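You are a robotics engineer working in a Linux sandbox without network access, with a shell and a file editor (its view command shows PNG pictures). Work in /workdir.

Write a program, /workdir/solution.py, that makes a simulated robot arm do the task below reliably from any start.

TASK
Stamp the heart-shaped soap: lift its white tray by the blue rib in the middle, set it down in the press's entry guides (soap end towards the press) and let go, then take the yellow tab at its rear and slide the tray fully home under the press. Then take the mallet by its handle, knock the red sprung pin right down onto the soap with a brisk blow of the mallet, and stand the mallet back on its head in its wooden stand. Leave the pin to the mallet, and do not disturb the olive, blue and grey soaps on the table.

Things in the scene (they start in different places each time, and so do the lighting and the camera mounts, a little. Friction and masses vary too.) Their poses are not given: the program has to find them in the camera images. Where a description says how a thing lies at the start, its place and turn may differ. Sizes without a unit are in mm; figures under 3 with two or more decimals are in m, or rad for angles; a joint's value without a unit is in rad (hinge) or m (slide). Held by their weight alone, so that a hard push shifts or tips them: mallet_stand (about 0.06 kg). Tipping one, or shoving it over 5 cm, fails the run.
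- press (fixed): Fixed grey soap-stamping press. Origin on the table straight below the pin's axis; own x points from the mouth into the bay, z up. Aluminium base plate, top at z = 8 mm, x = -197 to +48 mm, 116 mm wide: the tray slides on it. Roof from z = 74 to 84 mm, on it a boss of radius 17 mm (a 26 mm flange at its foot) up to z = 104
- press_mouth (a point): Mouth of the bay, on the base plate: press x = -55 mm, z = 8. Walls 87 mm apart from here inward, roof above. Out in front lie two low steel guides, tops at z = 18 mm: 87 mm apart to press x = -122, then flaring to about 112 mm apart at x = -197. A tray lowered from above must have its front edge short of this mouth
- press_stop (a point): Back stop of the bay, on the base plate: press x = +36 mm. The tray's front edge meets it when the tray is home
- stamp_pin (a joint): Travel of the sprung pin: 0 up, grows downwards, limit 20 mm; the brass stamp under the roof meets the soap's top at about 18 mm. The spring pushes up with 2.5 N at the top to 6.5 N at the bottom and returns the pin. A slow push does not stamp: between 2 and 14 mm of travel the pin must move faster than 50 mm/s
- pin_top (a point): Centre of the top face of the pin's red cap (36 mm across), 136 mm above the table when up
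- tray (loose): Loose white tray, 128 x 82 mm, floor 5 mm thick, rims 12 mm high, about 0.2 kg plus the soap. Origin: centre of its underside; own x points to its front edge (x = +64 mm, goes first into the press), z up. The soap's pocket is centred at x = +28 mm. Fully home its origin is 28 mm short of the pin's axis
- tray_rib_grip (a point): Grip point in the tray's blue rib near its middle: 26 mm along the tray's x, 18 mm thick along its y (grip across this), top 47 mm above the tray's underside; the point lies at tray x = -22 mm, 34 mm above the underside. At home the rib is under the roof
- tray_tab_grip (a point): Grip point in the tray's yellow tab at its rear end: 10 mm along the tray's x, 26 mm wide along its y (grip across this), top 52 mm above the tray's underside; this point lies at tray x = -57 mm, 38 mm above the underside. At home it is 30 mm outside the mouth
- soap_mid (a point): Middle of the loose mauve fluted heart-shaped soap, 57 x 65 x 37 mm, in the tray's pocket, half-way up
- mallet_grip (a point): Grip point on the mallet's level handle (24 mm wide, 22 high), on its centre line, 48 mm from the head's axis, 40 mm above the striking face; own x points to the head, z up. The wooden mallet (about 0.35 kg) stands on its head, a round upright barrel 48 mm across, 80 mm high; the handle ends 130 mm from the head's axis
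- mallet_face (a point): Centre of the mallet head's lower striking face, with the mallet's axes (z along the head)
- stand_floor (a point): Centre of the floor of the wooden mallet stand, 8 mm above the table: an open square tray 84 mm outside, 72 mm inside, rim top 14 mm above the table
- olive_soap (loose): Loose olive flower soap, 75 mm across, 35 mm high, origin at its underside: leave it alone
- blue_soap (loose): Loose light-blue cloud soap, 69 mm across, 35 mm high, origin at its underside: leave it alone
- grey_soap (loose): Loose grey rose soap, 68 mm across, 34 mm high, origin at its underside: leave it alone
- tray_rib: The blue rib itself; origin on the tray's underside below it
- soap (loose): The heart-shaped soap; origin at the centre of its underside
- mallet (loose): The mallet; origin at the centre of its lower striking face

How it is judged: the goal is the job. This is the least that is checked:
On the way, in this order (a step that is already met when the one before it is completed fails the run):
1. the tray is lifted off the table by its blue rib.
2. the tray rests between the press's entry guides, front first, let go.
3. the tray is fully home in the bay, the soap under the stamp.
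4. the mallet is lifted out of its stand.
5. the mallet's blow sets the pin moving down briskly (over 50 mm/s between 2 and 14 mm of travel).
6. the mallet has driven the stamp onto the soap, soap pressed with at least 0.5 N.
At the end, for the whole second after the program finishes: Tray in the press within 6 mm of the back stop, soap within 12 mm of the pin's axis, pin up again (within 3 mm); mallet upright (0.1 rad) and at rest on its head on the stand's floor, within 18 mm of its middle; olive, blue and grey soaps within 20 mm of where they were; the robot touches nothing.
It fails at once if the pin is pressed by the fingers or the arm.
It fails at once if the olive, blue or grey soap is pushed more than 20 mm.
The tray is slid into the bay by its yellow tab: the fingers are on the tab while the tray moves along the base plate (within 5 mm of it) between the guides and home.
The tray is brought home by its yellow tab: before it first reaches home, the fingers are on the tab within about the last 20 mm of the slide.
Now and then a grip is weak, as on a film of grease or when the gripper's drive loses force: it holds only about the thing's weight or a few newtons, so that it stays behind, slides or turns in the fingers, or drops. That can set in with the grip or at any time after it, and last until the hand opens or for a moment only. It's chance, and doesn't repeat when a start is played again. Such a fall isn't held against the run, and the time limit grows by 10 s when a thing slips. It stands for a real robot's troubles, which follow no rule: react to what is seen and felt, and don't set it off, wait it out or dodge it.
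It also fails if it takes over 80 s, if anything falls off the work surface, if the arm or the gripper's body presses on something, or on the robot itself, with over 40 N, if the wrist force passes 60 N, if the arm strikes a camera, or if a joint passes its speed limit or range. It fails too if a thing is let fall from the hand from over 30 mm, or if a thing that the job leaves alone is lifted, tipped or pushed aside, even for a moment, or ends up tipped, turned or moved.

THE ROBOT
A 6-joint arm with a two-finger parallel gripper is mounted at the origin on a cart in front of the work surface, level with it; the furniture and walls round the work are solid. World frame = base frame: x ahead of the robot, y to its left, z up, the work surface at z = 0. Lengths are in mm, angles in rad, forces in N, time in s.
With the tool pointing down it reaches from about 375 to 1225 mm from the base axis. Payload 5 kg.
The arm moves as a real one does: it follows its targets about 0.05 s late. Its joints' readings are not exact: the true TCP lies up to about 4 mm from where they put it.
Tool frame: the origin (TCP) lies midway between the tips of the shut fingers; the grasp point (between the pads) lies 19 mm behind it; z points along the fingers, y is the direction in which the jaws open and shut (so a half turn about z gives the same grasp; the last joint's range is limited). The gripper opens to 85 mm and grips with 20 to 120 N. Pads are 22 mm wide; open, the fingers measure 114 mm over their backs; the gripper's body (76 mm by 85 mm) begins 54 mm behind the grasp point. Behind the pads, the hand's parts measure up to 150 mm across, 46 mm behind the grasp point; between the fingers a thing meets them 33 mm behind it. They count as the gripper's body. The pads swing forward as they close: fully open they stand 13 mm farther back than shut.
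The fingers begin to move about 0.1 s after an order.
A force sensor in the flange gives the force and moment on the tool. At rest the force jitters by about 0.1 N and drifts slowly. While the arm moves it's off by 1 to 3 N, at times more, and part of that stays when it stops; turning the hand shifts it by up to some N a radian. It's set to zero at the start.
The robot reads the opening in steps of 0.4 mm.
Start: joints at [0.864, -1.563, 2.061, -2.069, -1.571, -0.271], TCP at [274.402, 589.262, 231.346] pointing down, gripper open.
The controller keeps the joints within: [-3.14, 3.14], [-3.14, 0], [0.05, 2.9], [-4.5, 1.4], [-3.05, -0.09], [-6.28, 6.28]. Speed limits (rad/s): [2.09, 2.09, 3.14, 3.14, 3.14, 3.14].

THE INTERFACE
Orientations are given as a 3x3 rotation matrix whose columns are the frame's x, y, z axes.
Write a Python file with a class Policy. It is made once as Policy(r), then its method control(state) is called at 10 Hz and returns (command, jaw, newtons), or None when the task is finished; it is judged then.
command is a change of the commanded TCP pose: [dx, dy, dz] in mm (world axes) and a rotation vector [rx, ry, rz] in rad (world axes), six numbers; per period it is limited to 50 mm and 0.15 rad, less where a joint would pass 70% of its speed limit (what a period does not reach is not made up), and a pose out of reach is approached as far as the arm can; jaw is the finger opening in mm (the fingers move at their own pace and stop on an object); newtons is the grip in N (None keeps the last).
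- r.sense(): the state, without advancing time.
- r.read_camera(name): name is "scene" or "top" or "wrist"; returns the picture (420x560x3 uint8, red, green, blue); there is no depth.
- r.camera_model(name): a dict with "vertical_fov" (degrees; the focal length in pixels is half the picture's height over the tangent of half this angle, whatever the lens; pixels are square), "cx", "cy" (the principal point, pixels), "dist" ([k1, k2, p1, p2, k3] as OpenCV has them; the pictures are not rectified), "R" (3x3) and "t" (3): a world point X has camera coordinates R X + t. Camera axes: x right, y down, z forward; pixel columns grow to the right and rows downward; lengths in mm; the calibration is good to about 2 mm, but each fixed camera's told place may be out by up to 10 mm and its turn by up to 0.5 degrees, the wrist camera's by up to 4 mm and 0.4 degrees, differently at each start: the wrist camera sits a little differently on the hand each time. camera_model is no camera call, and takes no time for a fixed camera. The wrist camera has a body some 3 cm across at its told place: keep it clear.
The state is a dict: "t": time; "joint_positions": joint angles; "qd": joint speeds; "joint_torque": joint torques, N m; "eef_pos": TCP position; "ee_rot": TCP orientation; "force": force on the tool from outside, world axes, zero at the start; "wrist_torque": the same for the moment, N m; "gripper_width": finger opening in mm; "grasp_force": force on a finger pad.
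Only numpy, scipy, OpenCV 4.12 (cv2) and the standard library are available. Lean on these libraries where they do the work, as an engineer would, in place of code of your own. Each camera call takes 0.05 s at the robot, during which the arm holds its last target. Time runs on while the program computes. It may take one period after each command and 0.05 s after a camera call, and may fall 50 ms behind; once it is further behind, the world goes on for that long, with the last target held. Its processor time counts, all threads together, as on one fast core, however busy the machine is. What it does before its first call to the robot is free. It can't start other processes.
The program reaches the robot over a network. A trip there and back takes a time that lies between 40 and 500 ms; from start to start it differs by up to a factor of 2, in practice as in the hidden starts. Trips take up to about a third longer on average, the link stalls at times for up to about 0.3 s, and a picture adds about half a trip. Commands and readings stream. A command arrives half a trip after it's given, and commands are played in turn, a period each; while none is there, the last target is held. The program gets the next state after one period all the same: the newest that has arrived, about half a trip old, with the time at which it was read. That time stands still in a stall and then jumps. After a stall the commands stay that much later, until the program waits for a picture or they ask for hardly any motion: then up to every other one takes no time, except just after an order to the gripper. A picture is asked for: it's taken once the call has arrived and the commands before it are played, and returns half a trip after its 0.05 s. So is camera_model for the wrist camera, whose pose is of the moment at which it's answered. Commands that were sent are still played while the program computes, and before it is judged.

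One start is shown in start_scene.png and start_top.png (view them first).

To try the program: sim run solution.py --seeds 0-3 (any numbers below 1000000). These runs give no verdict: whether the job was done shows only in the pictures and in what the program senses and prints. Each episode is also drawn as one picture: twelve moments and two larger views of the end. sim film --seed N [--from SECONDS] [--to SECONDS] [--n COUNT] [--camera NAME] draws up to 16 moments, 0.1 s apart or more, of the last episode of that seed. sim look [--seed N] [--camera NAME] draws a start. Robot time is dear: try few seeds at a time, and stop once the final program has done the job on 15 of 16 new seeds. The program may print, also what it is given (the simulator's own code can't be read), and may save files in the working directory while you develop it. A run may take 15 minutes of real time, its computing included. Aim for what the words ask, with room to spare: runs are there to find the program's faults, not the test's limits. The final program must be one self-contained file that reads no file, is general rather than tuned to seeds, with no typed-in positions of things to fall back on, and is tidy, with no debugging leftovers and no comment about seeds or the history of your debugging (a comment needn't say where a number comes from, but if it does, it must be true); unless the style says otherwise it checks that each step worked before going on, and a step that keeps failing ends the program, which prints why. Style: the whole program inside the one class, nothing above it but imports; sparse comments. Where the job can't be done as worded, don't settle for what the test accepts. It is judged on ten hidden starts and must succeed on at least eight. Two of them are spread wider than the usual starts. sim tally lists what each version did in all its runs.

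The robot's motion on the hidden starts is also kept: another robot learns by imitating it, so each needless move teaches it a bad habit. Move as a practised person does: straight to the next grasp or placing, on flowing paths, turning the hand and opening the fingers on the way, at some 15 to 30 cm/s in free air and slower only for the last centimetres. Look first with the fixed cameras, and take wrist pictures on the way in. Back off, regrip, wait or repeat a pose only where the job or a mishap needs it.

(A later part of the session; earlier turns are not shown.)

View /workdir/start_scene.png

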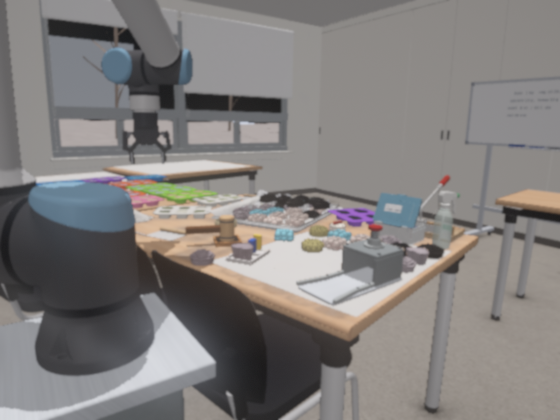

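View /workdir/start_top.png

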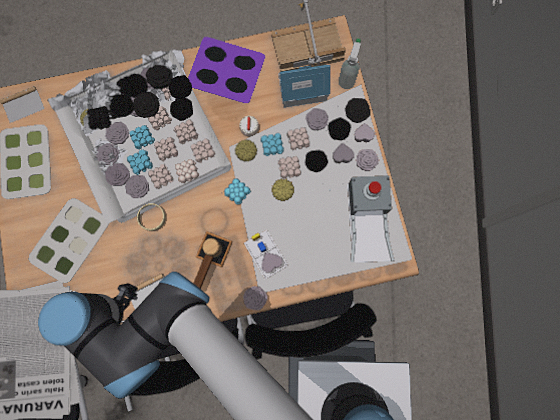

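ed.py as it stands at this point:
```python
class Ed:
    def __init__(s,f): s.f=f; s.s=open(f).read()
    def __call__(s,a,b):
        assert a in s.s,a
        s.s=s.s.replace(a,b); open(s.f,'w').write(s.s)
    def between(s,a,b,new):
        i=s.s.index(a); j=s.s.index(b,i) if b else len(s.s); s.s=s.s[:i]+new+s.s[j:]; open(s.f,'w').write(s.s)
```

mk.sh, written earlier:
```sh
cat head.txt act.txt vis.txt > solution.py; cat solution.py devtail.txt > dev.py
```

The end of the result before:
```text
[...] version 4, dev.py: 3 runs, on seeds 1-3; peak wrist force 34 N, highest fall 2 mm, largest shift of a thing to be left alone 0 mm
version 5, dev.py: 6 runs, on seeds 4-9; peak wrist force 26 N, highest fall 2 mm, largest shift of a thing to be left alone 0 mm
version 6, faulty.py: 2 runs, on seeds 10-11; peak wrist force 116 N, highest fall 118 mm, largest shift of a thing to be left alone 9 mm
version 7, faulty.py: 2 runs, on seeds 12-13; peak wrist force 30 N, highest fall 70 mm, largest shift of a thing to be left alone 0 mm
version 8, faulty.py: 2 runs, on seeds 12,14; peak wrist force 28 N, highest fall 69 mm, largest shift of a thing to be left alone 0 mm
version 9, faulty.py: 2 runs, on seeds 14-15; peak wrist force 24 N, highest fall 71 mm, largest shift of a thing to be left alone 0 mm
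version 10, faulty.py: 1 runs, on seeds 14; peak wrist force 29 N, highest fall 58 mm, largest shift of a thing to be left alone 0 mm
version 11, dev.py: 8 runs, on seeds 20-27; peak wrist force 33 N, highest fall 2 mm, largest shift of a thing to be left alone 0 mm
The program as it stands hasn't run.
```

```bash
cd /workdir && python3 - <<'P'
from ed import Ed
R=Ed('vis.txt')
R("""        head = np.vstack([disc(0, 0, z, r) for z, r in ((0, 21), (3, 23.8), (12, 24.3), (68, 24.3), (77, 23.8), (80, 21))])
""","""        barrel = ((0, 21), (3, 23.8), (12, 24.3), (68, 24.3), (77, 23.8), (80, 21))
        head = np.vstack([disc(0, 0, z, r) for z, r in barrel])
""")
R("""                model, pivot = self.mallet_shape(T), np.linalg.inv(T) @ self.at(*(T @ self.at(-77, 0, 40))[:3, 3], self.vec(T)[3])
""","""                model = self.mallet_shape(T)
                pivot = np.linalg.inv(T) @ self.at(*(T @ self.at(-77, 0, 40))[:3, 3], self.vec(T)[3])
""")
R("""                fits.append((T, share + (0 if fallen else 0.15 * np.clip(on_dark_floor, 0, 1)) - (0 if wooden else 0.3)))
""","""                share += 0 if fallen else 0.15 * np.clip(on_dark_floor, 0, 1)
                fits.append((T, share if wooden else share - 0.3))
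""")
R("""    def best(self, fits, least):""","""    @staticmethod
    def best(fits, least):""")
R=Ed('act.txt')
R("""the mallet put back")
""","""the mallet put back")
        print("Done: the soap is stamped and the mallet is back in its stand")
""")
R("""self.at(-28 - gap, 0, 8)""" if False else "at(-28 - gap, 0, 8)","at(self.HOME - gap, 0, 8)")
R("return -27.7 - (np","return self.HOME - (np")
R("""    OPEN = 46.0
""","""    OPEN = 46.0
    HOME = -27.7  # the tray's x in the press, as the wrist camera sees it at the stop
""")
P
sh mk.sh; awk 'length>120' solution.py; python3 -m pyflakes solution.py; sim run solution.py --seeds 100-103
```

```text
seed 100: ran (25.12 s, 0.88 s of it while the program computed)
  peaks (forces smoothed over 0.04 s; joint_speed as a share of its limit): {'wrist_N': 26.96, 'joint_speed': 0.43}
  printed:
    Done: the soap is stamped and the mallet is back in its stand
seed 101: ran (26.32 s, 0.82 s of it while the program computed)
  peaks (forces smoothed over 0.04 s; joint_speed as a share of its limit): {'wrist_N': 32.47, 'joint_speed': 0.5}
  printed:
    Done: the soap is stamped and the mallet is back in its stand
seed 102: ran (25.2 s, 0.87 s of it while the program computed)
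  peaks (forces smoothed over 0.04 s; joint_speed as a share of its limit): {'wrist_N': 27.78, 'joint_speed': 0.61}
  printed:
    Done: the soap is stamped and the mallet is back in its stand
seed 103: ran (32.12 s, 0.98 s of it while the program computed)
  peaks (forces smoothed over 0.04 s; joint_speed as a share of its limit): {'wrist_N': 24.94, 'joint_speed': 0.59}
  printed:
    Done: the soap is stamped and the mallet is back in its stand
seed 100 drawn, picture: /workdir/pics/film_33_100.png
seed 101 drawn, picture: /workdir/pics/film_33_101.png
seed 102 drawn, picture: /workdir/pics/film_33_102.png
seed 103 drawn, picture: /workdir/pics/film_33_103.png
4 run
```

View /workdir/pics/film_33_100.png

View /workdir/pics/film_33_103.png

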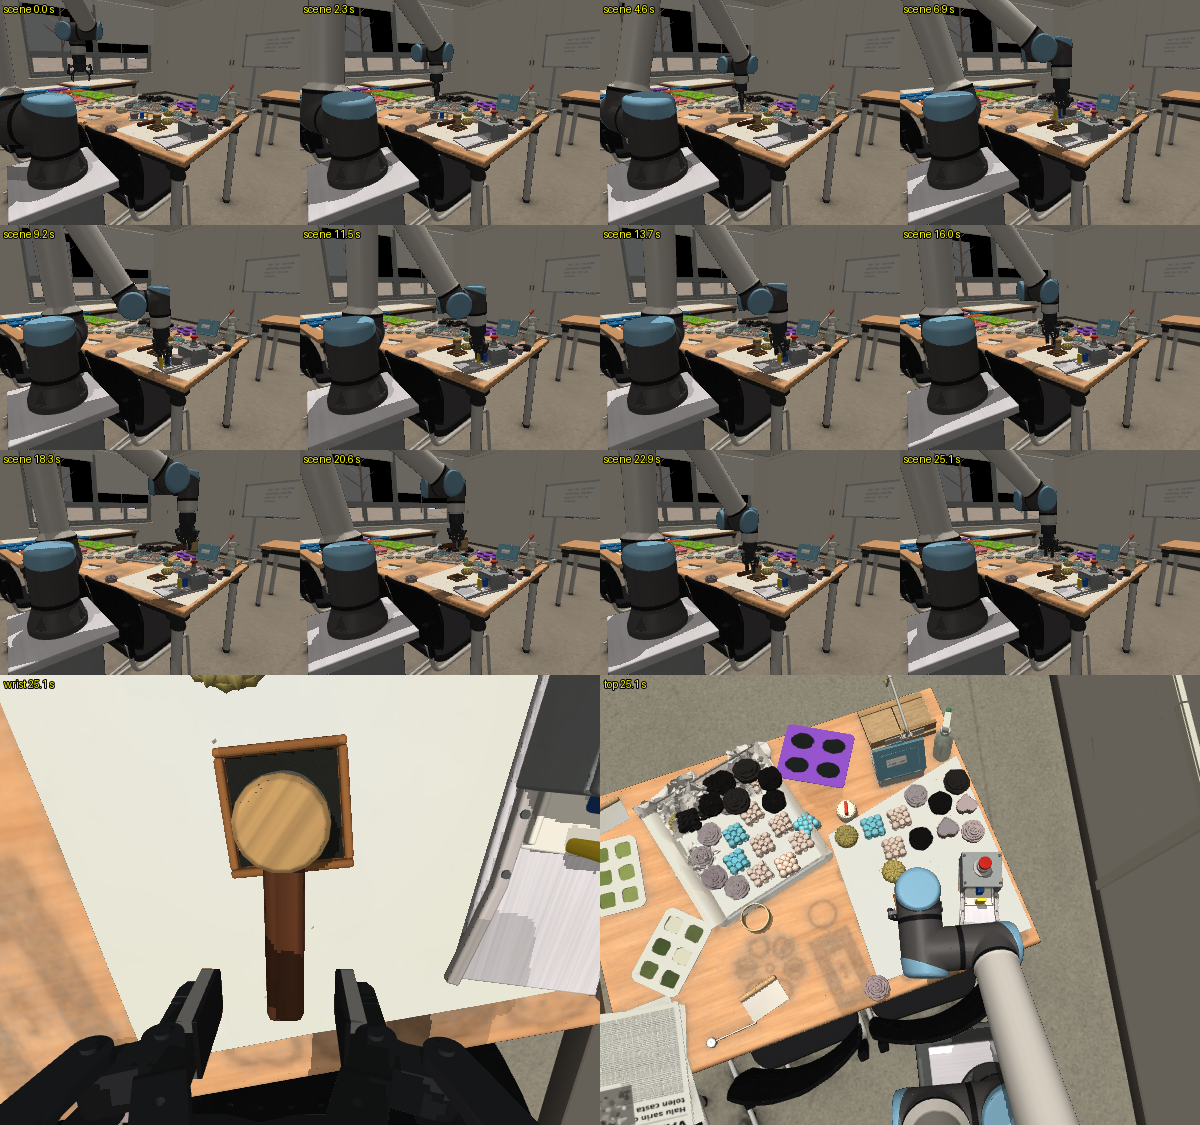

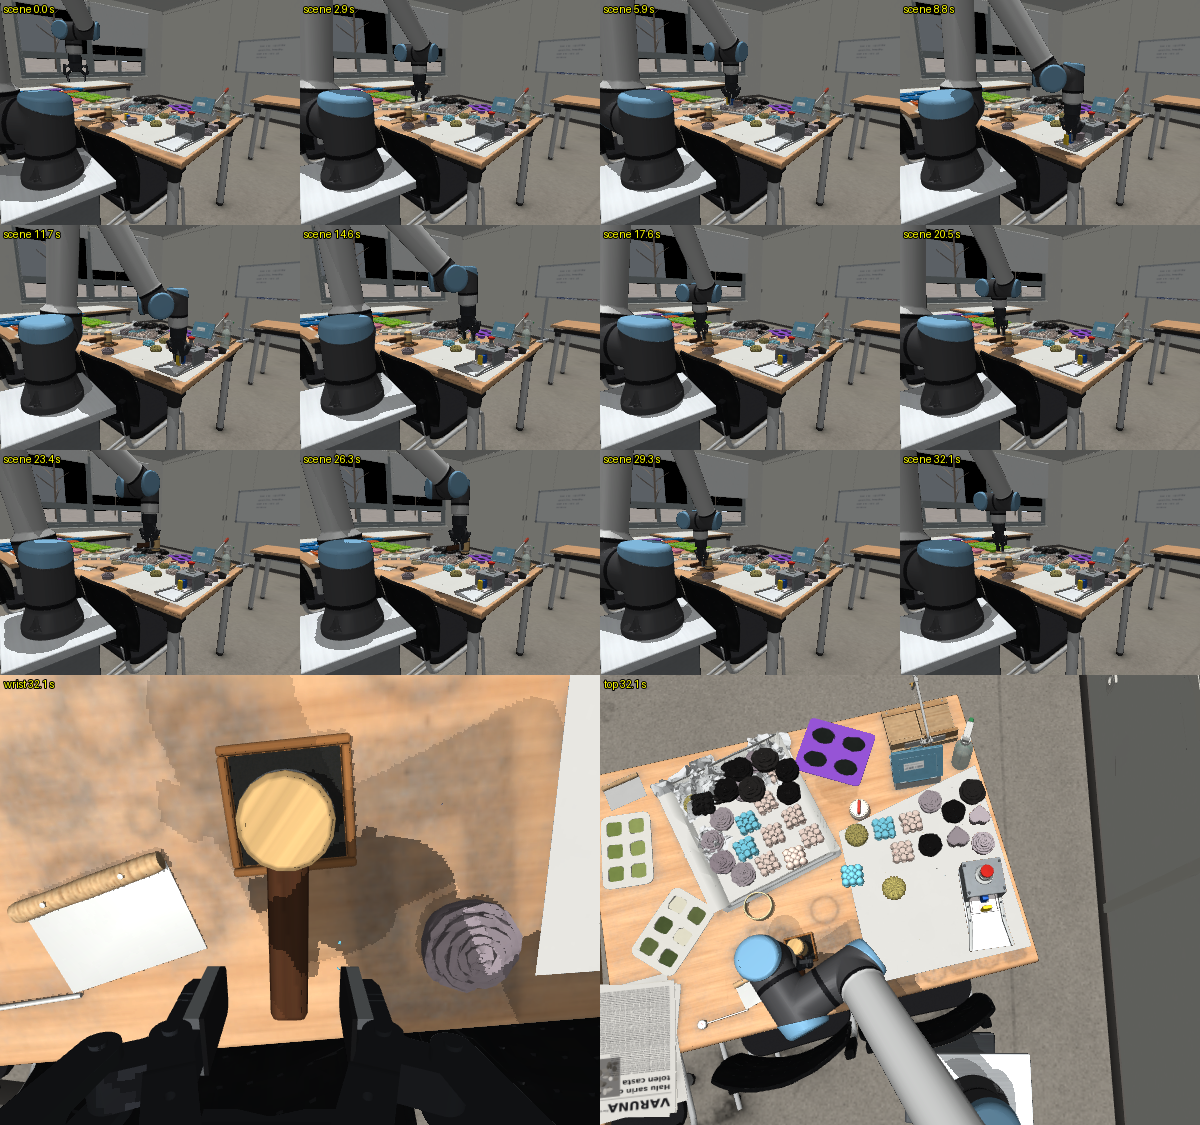

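```bash
cd /workdir && sim film --seed 103 --from 17 --to 26 --n 16 --camera wrist; sim run solution.py --seeds 104-109
```

```text
picture: /workdir/pics/part_1_103.png
seed 104: ran (26.92 s, 0.91 s of it while the program computed)
  peaks (forces smoothed over 0.04 s; joint_speed as a share of its limit): {'wrist_N': 31.39, 'joint_speed': 0.4}
  printed:
    Done: the soap is stamped and the mallet is back in its stand
seed 105: ran (27.58 s, 1.3 s of it while the program computed)
  peaks (forces smoothed over 0.04 s; joint_speed as a share of its limit): {'wrist_N': 28.64, 'joint_speed': 0.56}
  printed:
    Done: the soap is stamped and the mallet is back in its stand
seed 106: ran (27.7 s, 0.9 s of it while the program computed)
  peaks (forces smoothed over 0.04 s; joint_speed as a share of its limit): {'wrist_N': 30.72, 'joint_speed': 0.33}
  printed:
    Done: the soap is stamped and the mallet is back in its stand
seed 107: ran (27.17 s, 0.86 s of it while the program computed)
  peaks (forces smoothed over 0.04 s; joint_speed as a share of its limit): {'wrist_N': 20.39, 'joint_speed': 0.43}
  printed:
    Done: the soap is stamped and the mallet is back in its stand
seed 108: ran (29.07 s, 2.5 s of it while the program computed)
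  peaks (forces smoothed over 0.04 s; joint_speed as a share of its limit): {'wrist_N': 12.91, 'joint_speed': 0.61}
  printed:
    Done: the soap is stamped and the mallet is back in its stand
seed 109: ran (29.4 s, 0.83 s of it while the program computed)
  peaks (forces smoothed over 0.04 s; joint_speed as a share of its limit): {'wrist_N': 28.44, 'joint_speed': 0.58}
  printed:
    Done: the soap is stamped and the mallet is back in its stand
seed 104 drawn, picture: /workdir/pics/film_39_104.png
seed 105 drawn, picture: /workdir/pics/film_39_105.png
seed 106 drawn, picture: /workdir/pics/film_39_106.png
seed 107 drawn, picture: /workdir/pics/film_39_107.png
seed 108 drawn, picture: /workdir/pics/film_39_108.png
seed 109 drawn, picture: /workdir/pics/film_39_109.png
6 run
```

View /workdir/pics/part_1_103.png

View /workdir/pics/film_39_108.png

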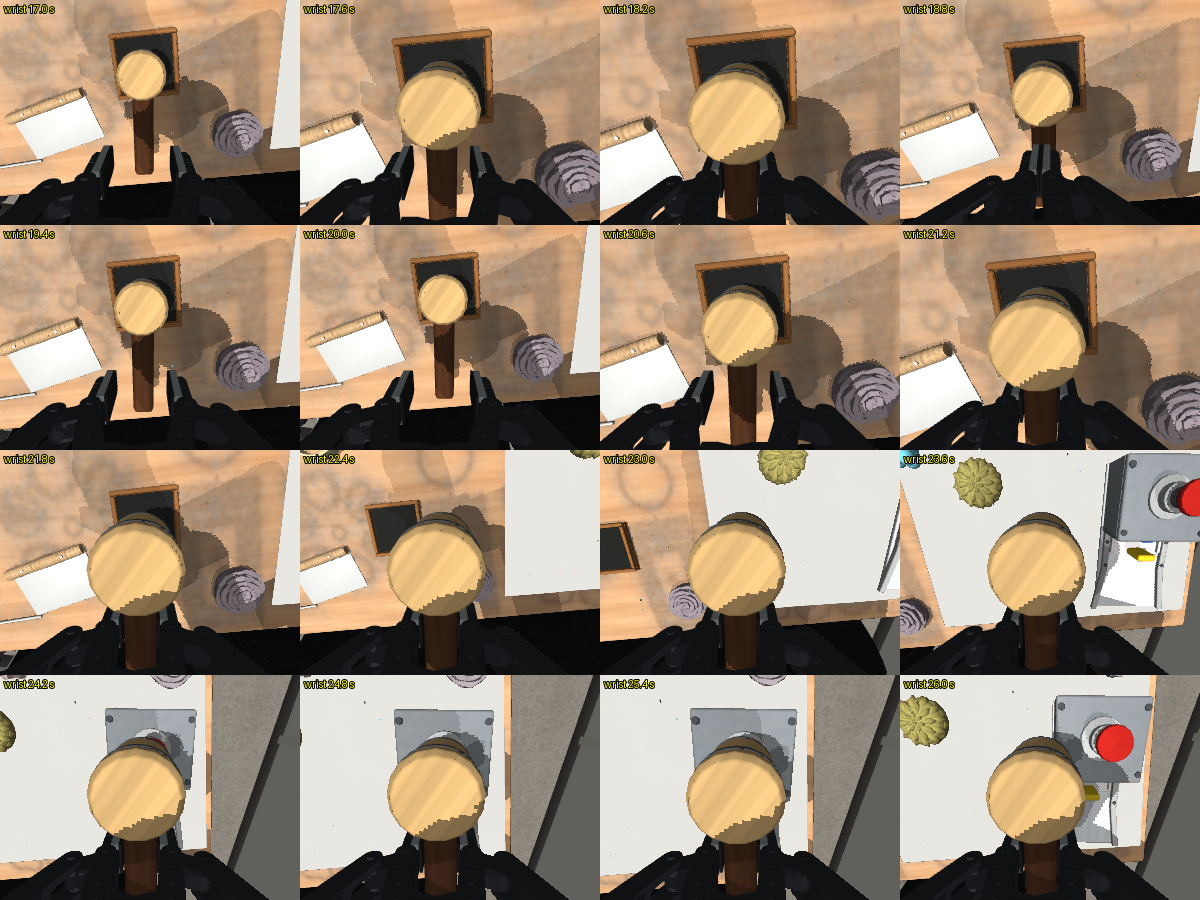

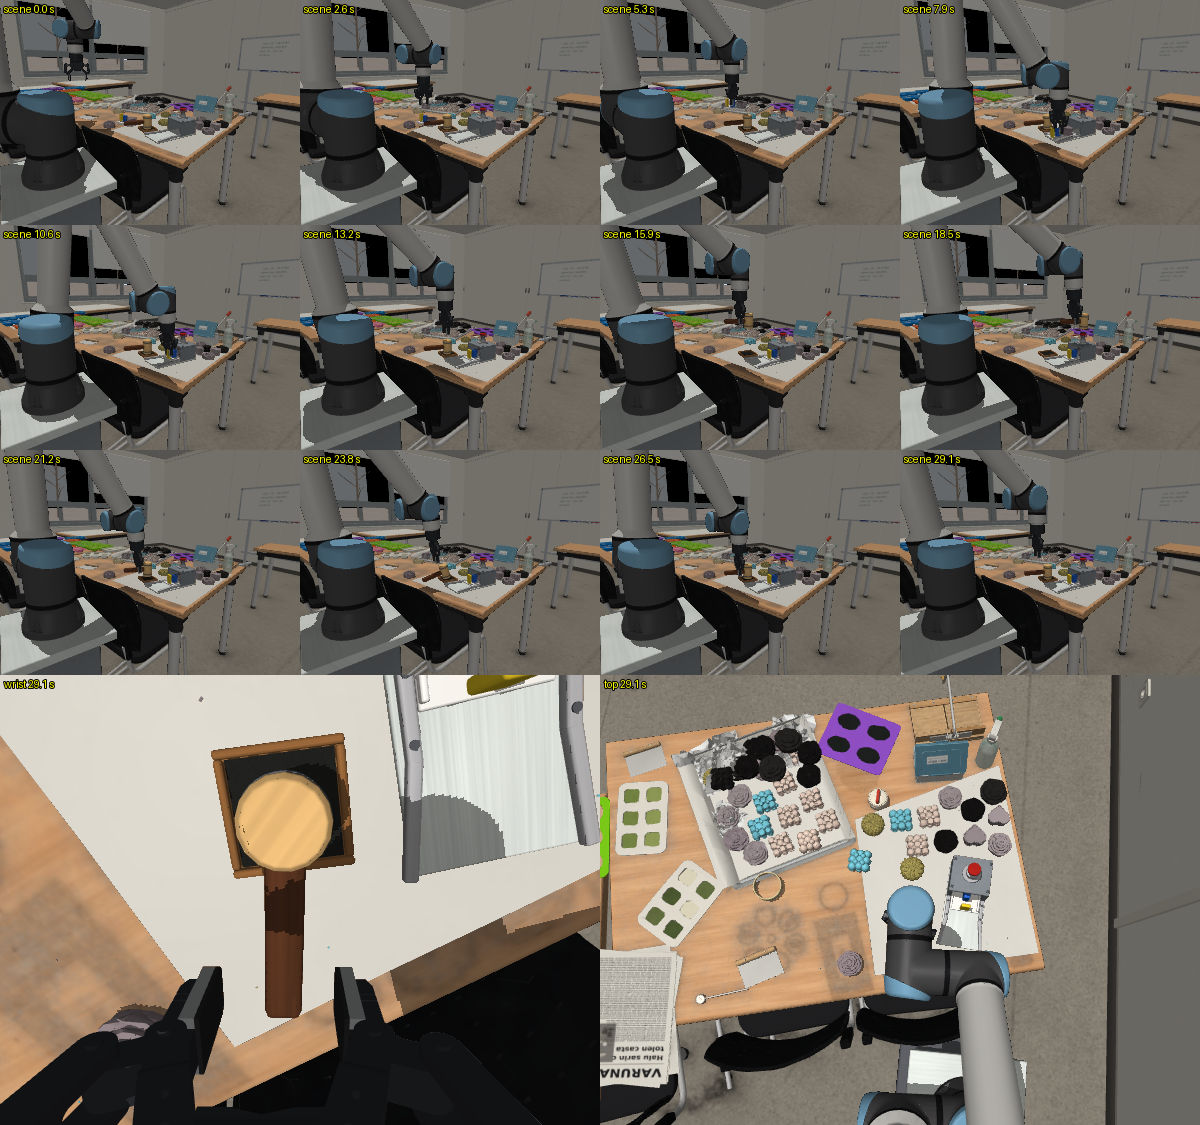

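```bash
cd /workdir && sim film --seed 108 --from 15 --to 28 --n 16 --camera wrist; sim film --seed 108 --from 16.4 --to 19 --n 16 --camera scene; sim tally | tail -2
```

```text
picture: /workdir/pics/part_2_108.png
picture: /workdir/pics/part_3_108.png
version 11, dev.py: 8 runs, on seeds 20-27; peak wrist force 33 N, highest fall 2 mm, largest shift of a thing to be left alone 0 mm
version 12, solution.py as it stands: 10 runs, on seeds 100-109; peak wrist force 32 N, highest fall 2 mm, largest shift of a thing to be left alone 0 mm
```

View /workdir/pics/part_2_108.png

View /workdir/pics/part_3_108.png

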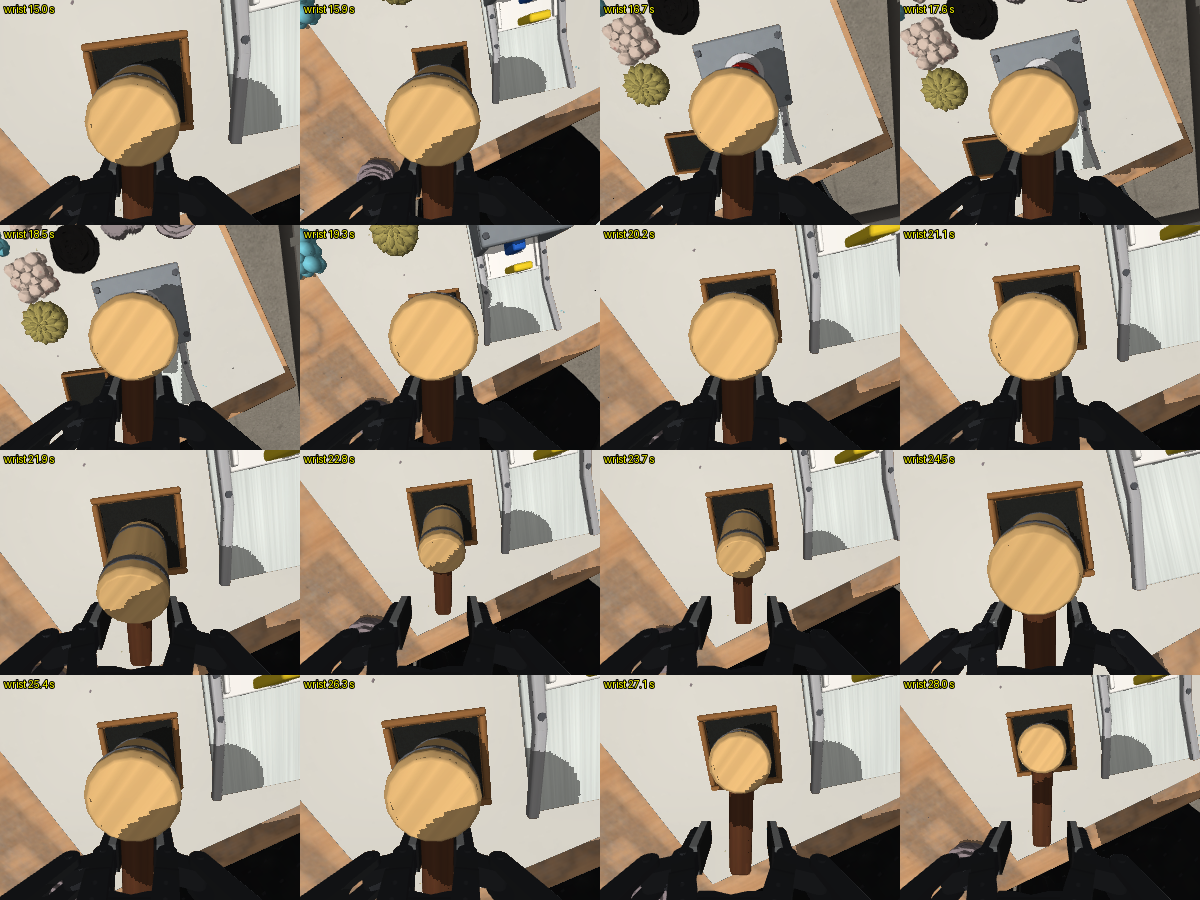

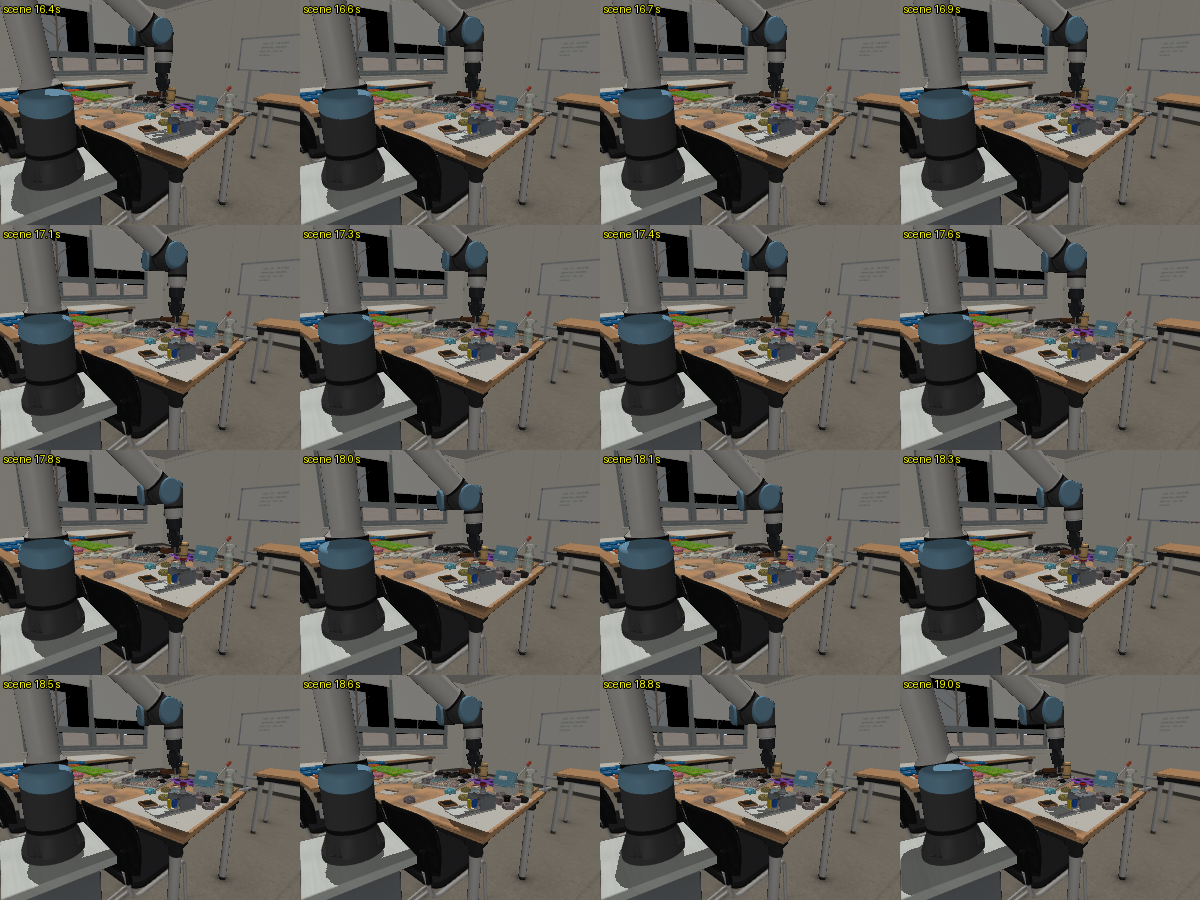

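```bash
cd /workdir && sim run solution.py --seeds 110-115; sim tally | tail -1; python3 - <<'P'
import cv2,glob,numpy as np
for k,seeds in enumerate((range(100,108),range(108,116))):
    tiles=[]
    for s in seeds:
        im=cv2.imread(sorted(glob.glob(f'pics/film_*_{s}.png'))[-1])[675:]
        w=cv2.resize(im[:,:600],(400,300)); t=cv2.resize(im[100:350,800:1100],(360,300),interpolation=cv2.INTER_CUBIC)
        x=np.hstack([w,t]); cv2.putText(x,str(s),(5,40),0,0.9,(0,0,255),2); tiles.append(x)
    cv2.imwrite(f'end{k}.png',np.vstack([np.hstack(tiles[i:i+2]) for i in range(0,8,2)]))
P
```

```text
seed 110: ran (26.05 s, 0.85 s of it while the program computed)
  peaks (forces smoothed over 0.04 s; joint_speed as a share of its limit): {'wrist_N': 26.99, 'joint_speed': 0.53}
  printed:
    Done: the soap is stamped and the mallet is back in its stand
seed 111: ran (28.53 s, 0.86 s of it while the program computed)
  peaks (forces smoothed over 0.04 s; joint_speed as a share of its limit): {'wrist_N': 22.88, 'joint_speed': 0.36}
  printed:
    Done: the soap is stamped and the mallet is back in its stand
seed 112: ran (28.36 s, 0.89 s of it while the program computed)
  peaks (forces smoothed over 0.04 s; joint_speed as a share of its limit): {'wrist_N': 24.9, 'joint_speed': 0.51}
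  printed:
    Done: the soap is stamped and the mallet is back in its stand
seed 113: ran (24.73 s, 0.84 s of it while the program computed)
  peaks (forces smoothed over 0.04 s; joint_speed as a share of its limit): {'wrist_N': 33.81, 'joint_speed': 0.53}
  printed:
    Done: the soap is stamped and the mallet is back in its stand
seed 114: ran (27.62 s, 0.82 s of it while the program computed)
  peaks (forces smoothed over 0.04 s; joint_speed as a share of its limit): {'wrist_N': 24.65, 'joint_speed': 0.42}
  printed:
    Done: the soap is stamped and the mallet is back in its stand
seed 115: ran (25.92 s, 0.72 s of it while the program computed)
  peaks (forces smoothed over 0.04 s; joint_speed as a share of its limit): {'wrist_N': 25.72, 'joint_speed': 0.55}
  printed:
    Done: the soap is stamped and the mallet is back in its stand
seed 110 drawn, picture: /workdir/pics/film_45_110.png
seed 111 drawn, picture: /workdir/pics/film_45_111.png
seed 112 drawn, picture: /workdir/pics/film_45_112.png
seed 113 drawn, picture: /workdir/pics/film_45_113.png
seed 114 drawn, picture: /workdir/pics/film_45_114.png
seed 115 drawn, picture: /workdir/pics/film_45_115.png
6 run
version 12, solution.py as it stands: 16 runs, on seeds 100-115; peak wrist force 34 N, highest fall 2 mm, largest shift of a thing to be left alone 0 mm
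```

View /workdir/end0.png

View /workdir/end1.png

```bash
cd /workdir && for s in 109 111 112 114 105; do sim film --seed $s --n 16 --camera wrist; done; grep -nE "open\(|pickle|seed|import " solution.py
```

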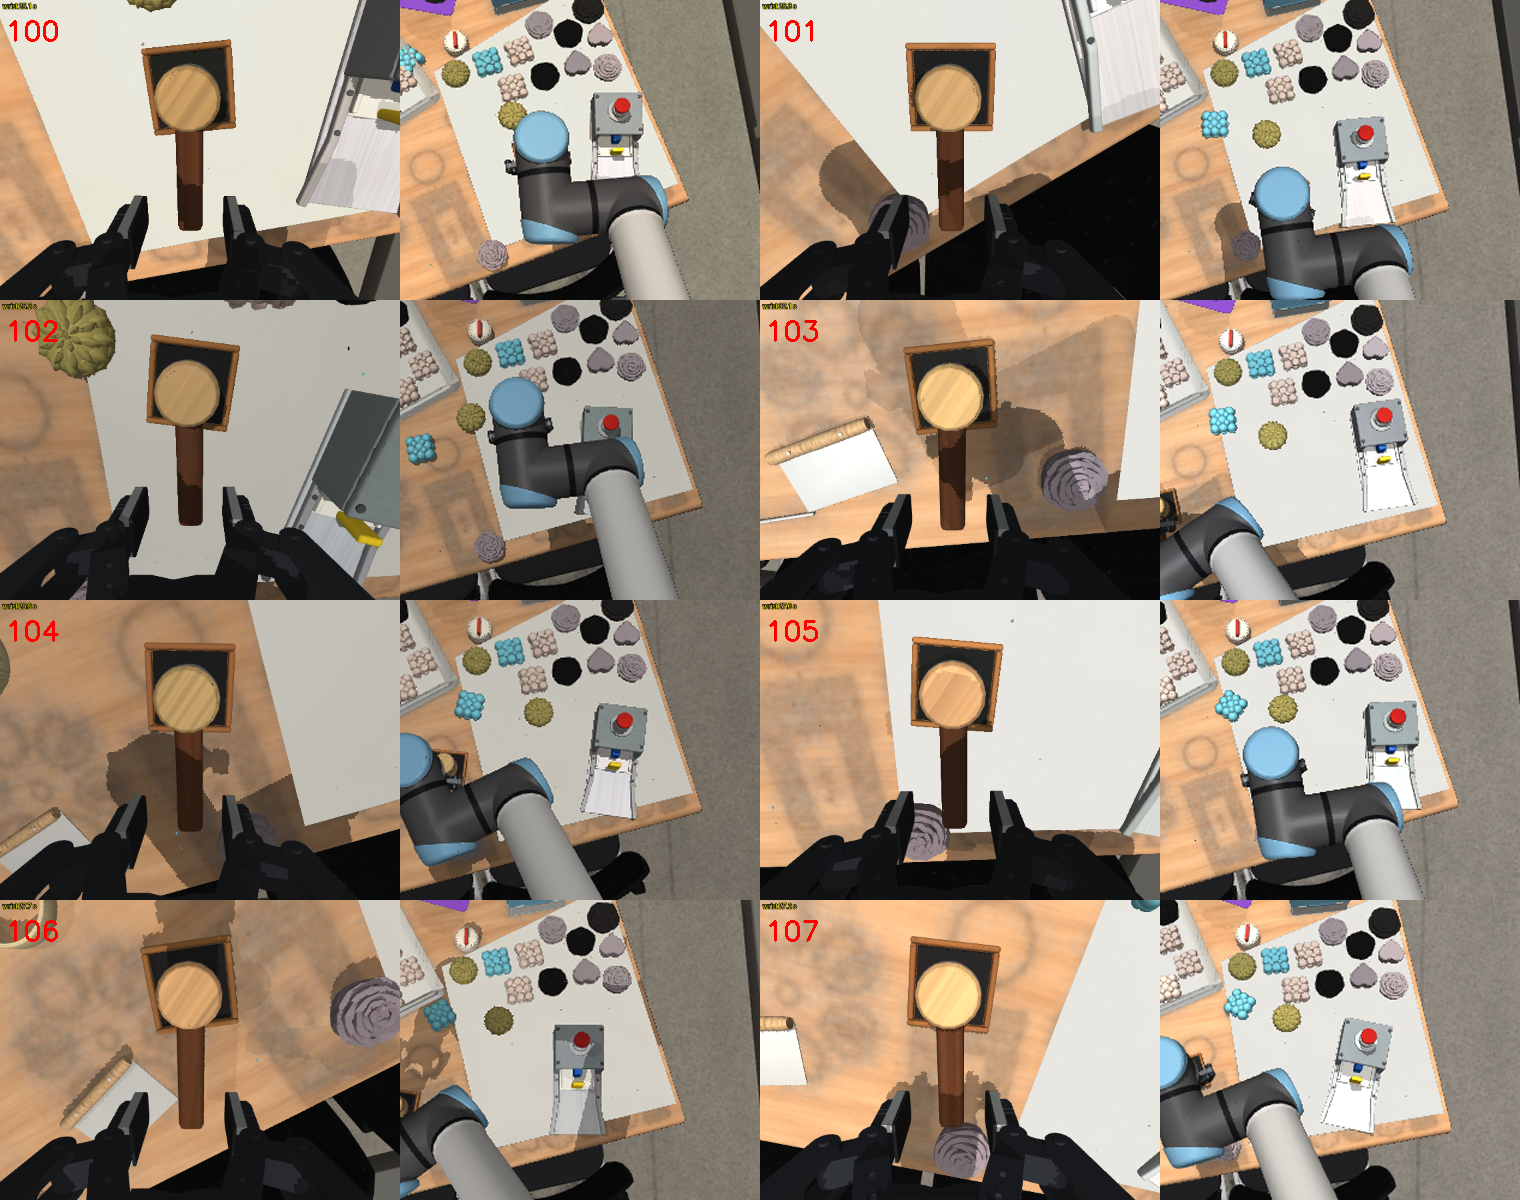

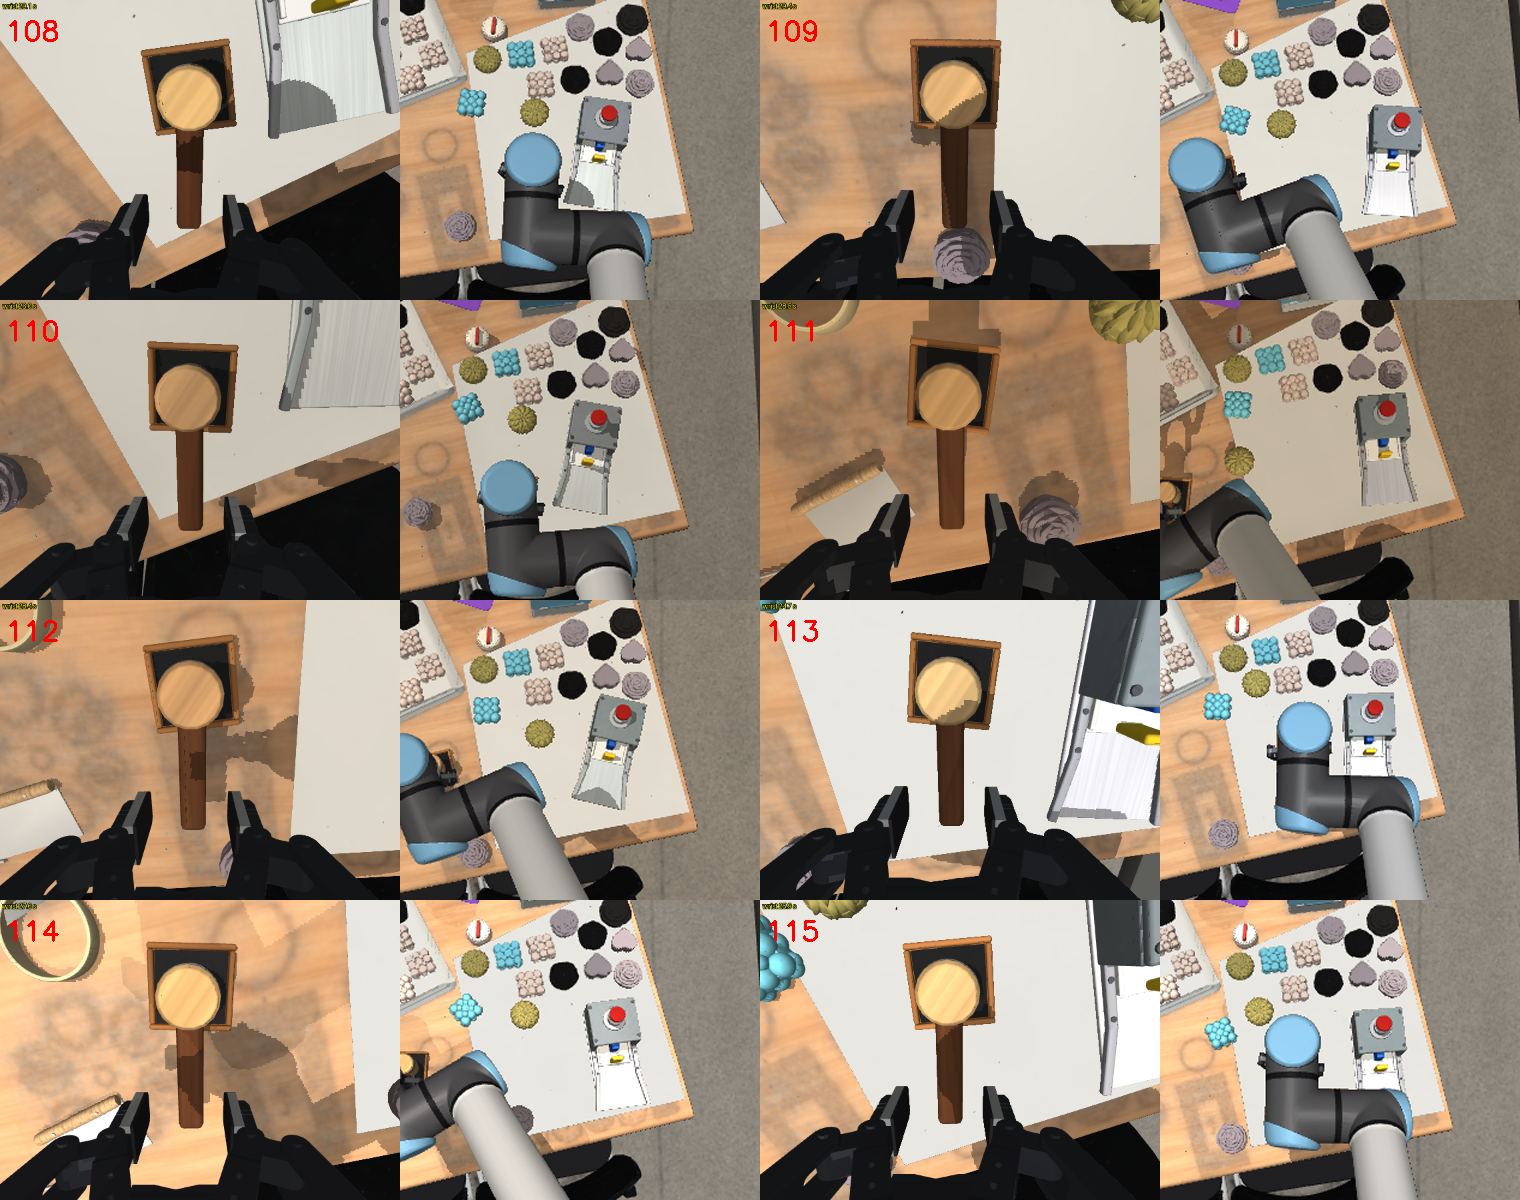

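```text
picture: /workdir/pics/part_4_109.png
picture: /workdir/pics/part_5_111.png
picture: /workdir/pics/part_6_112.png
picture: /workdir/pics/part_7_114.png
picture: /workdir/pics/part_8_105.png
1:import itertools
2:from types import SimpleNamespace
4:import cv2
5:import numpy as np
6:from scipy.ndimage import maximum_filter1d
7:from scipy.optimize import differential_evolution, least_squares
8:from scipy.spatial.transform import Rotation
```

View /workdir/pics/part_4_109.png

View /workdir/pics/part_8_105.png

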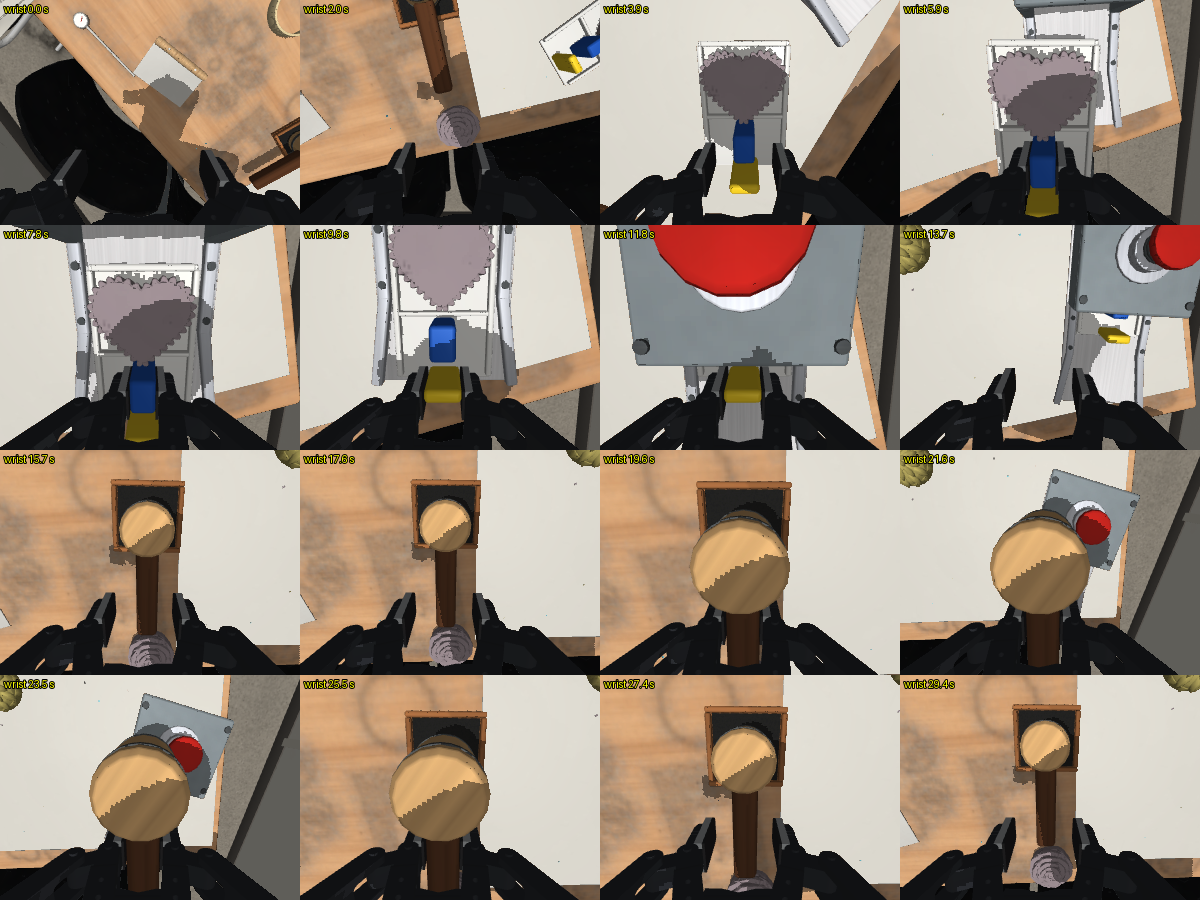

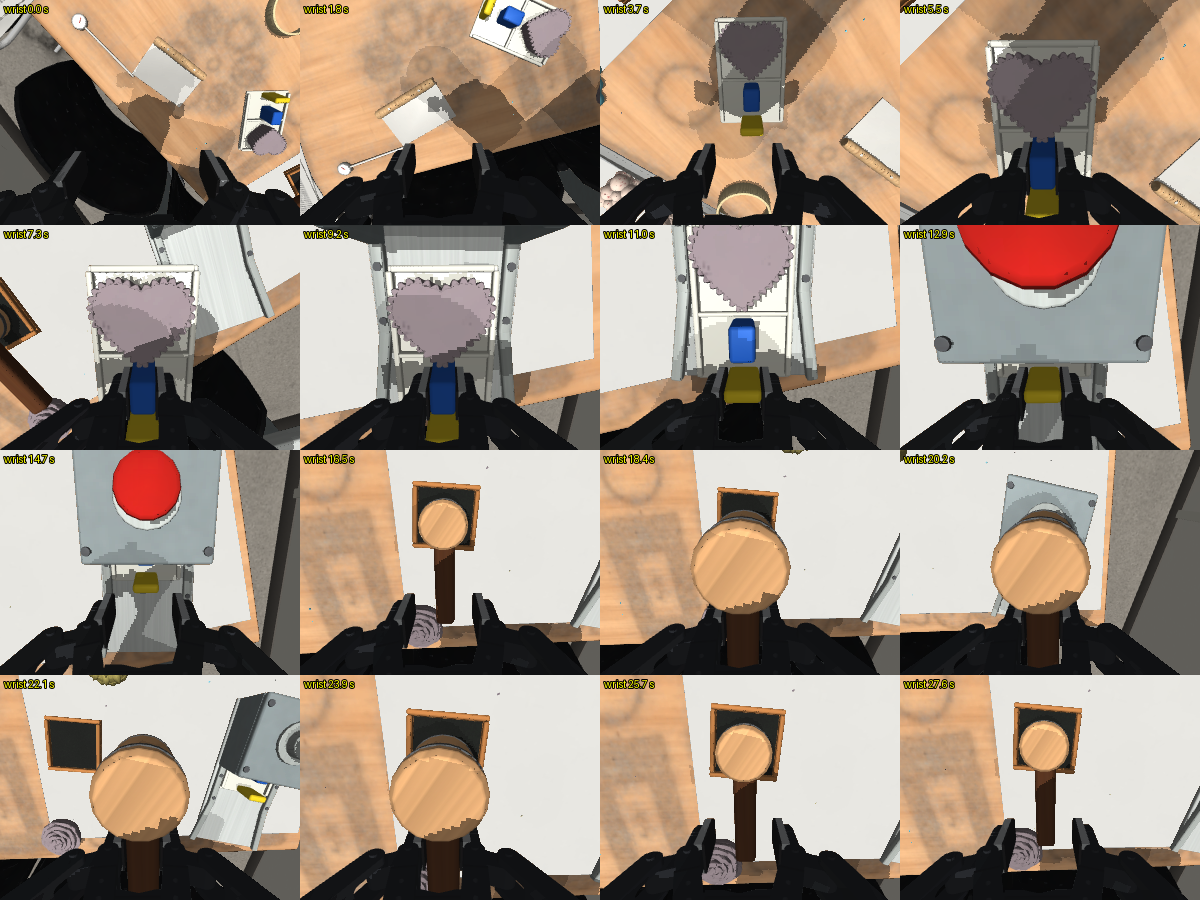

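```bash
cd /workdir && sim film --seed 109 --from 15.5 --to 19.3 --n 16 --camera wrist; python3 - <<'P'
import cv2,numpy as np
cv2.imwrite('m.png',np.vstack([cv2.resize(cv2.imread(f'pics/{n}.png'),(800,600)) for n in ('part_5_111','part_6_112','part_7_114')]))
P
```

View /workdir/pics/part_9_109.png

View /workdir/m.png

```text
picture: /workdir/pics/part_9_109.png
```

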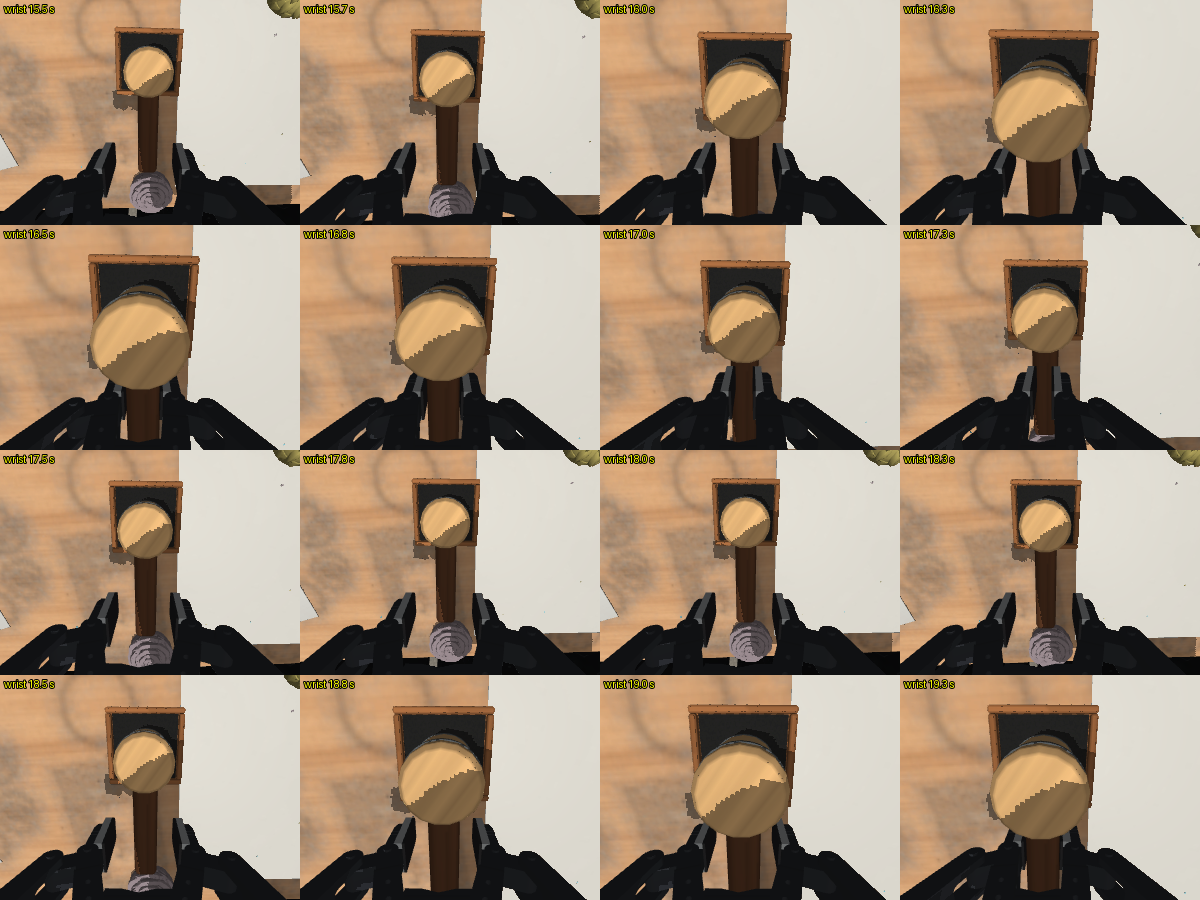

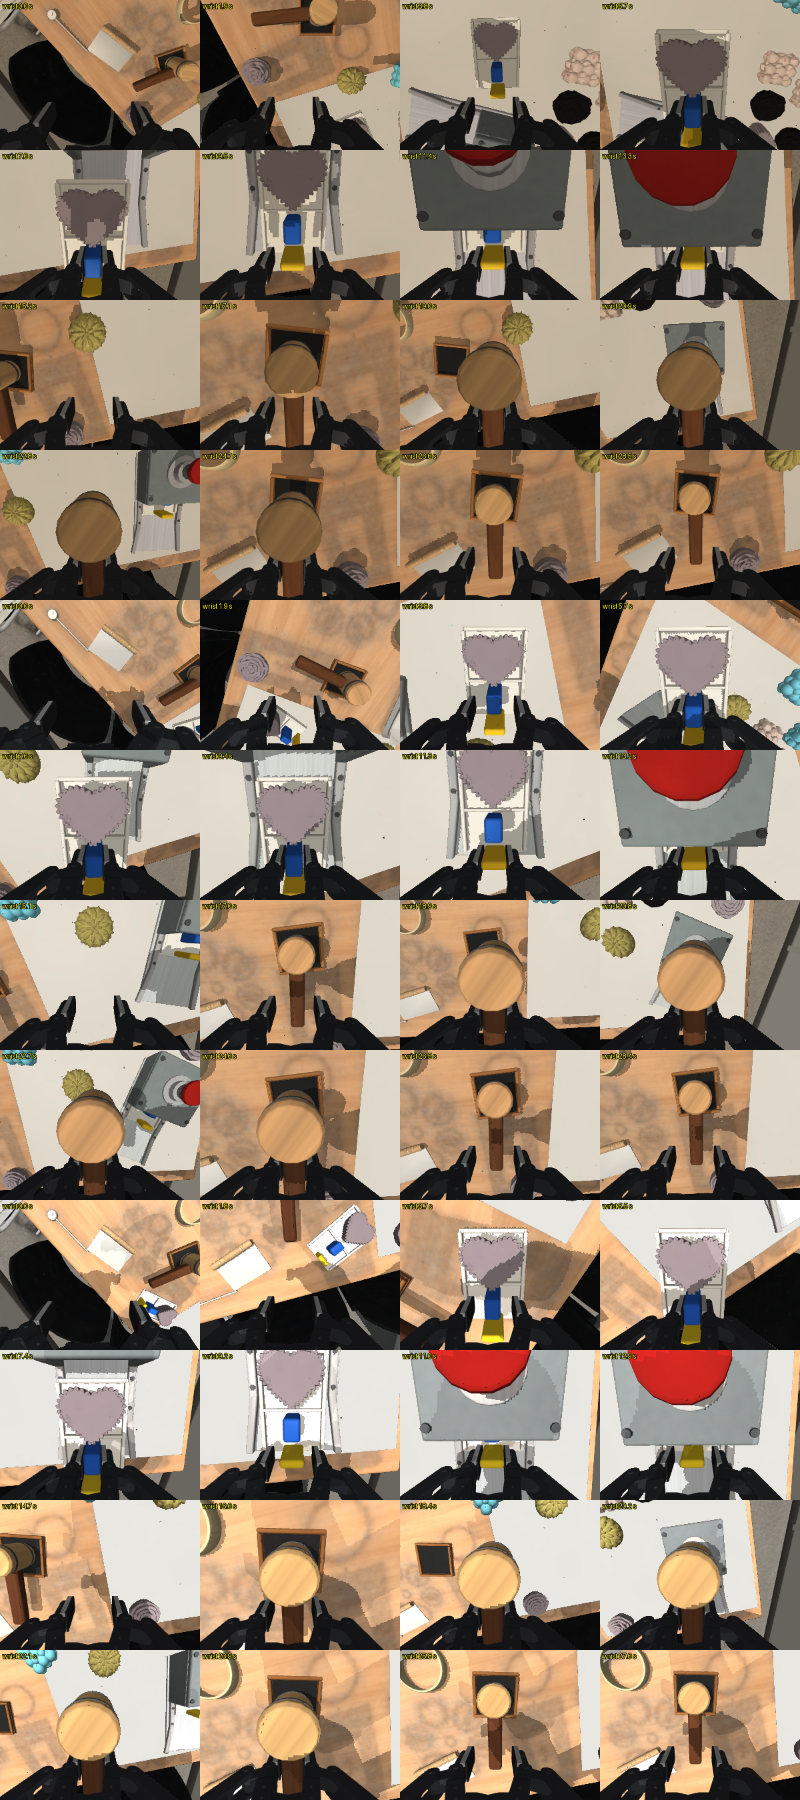

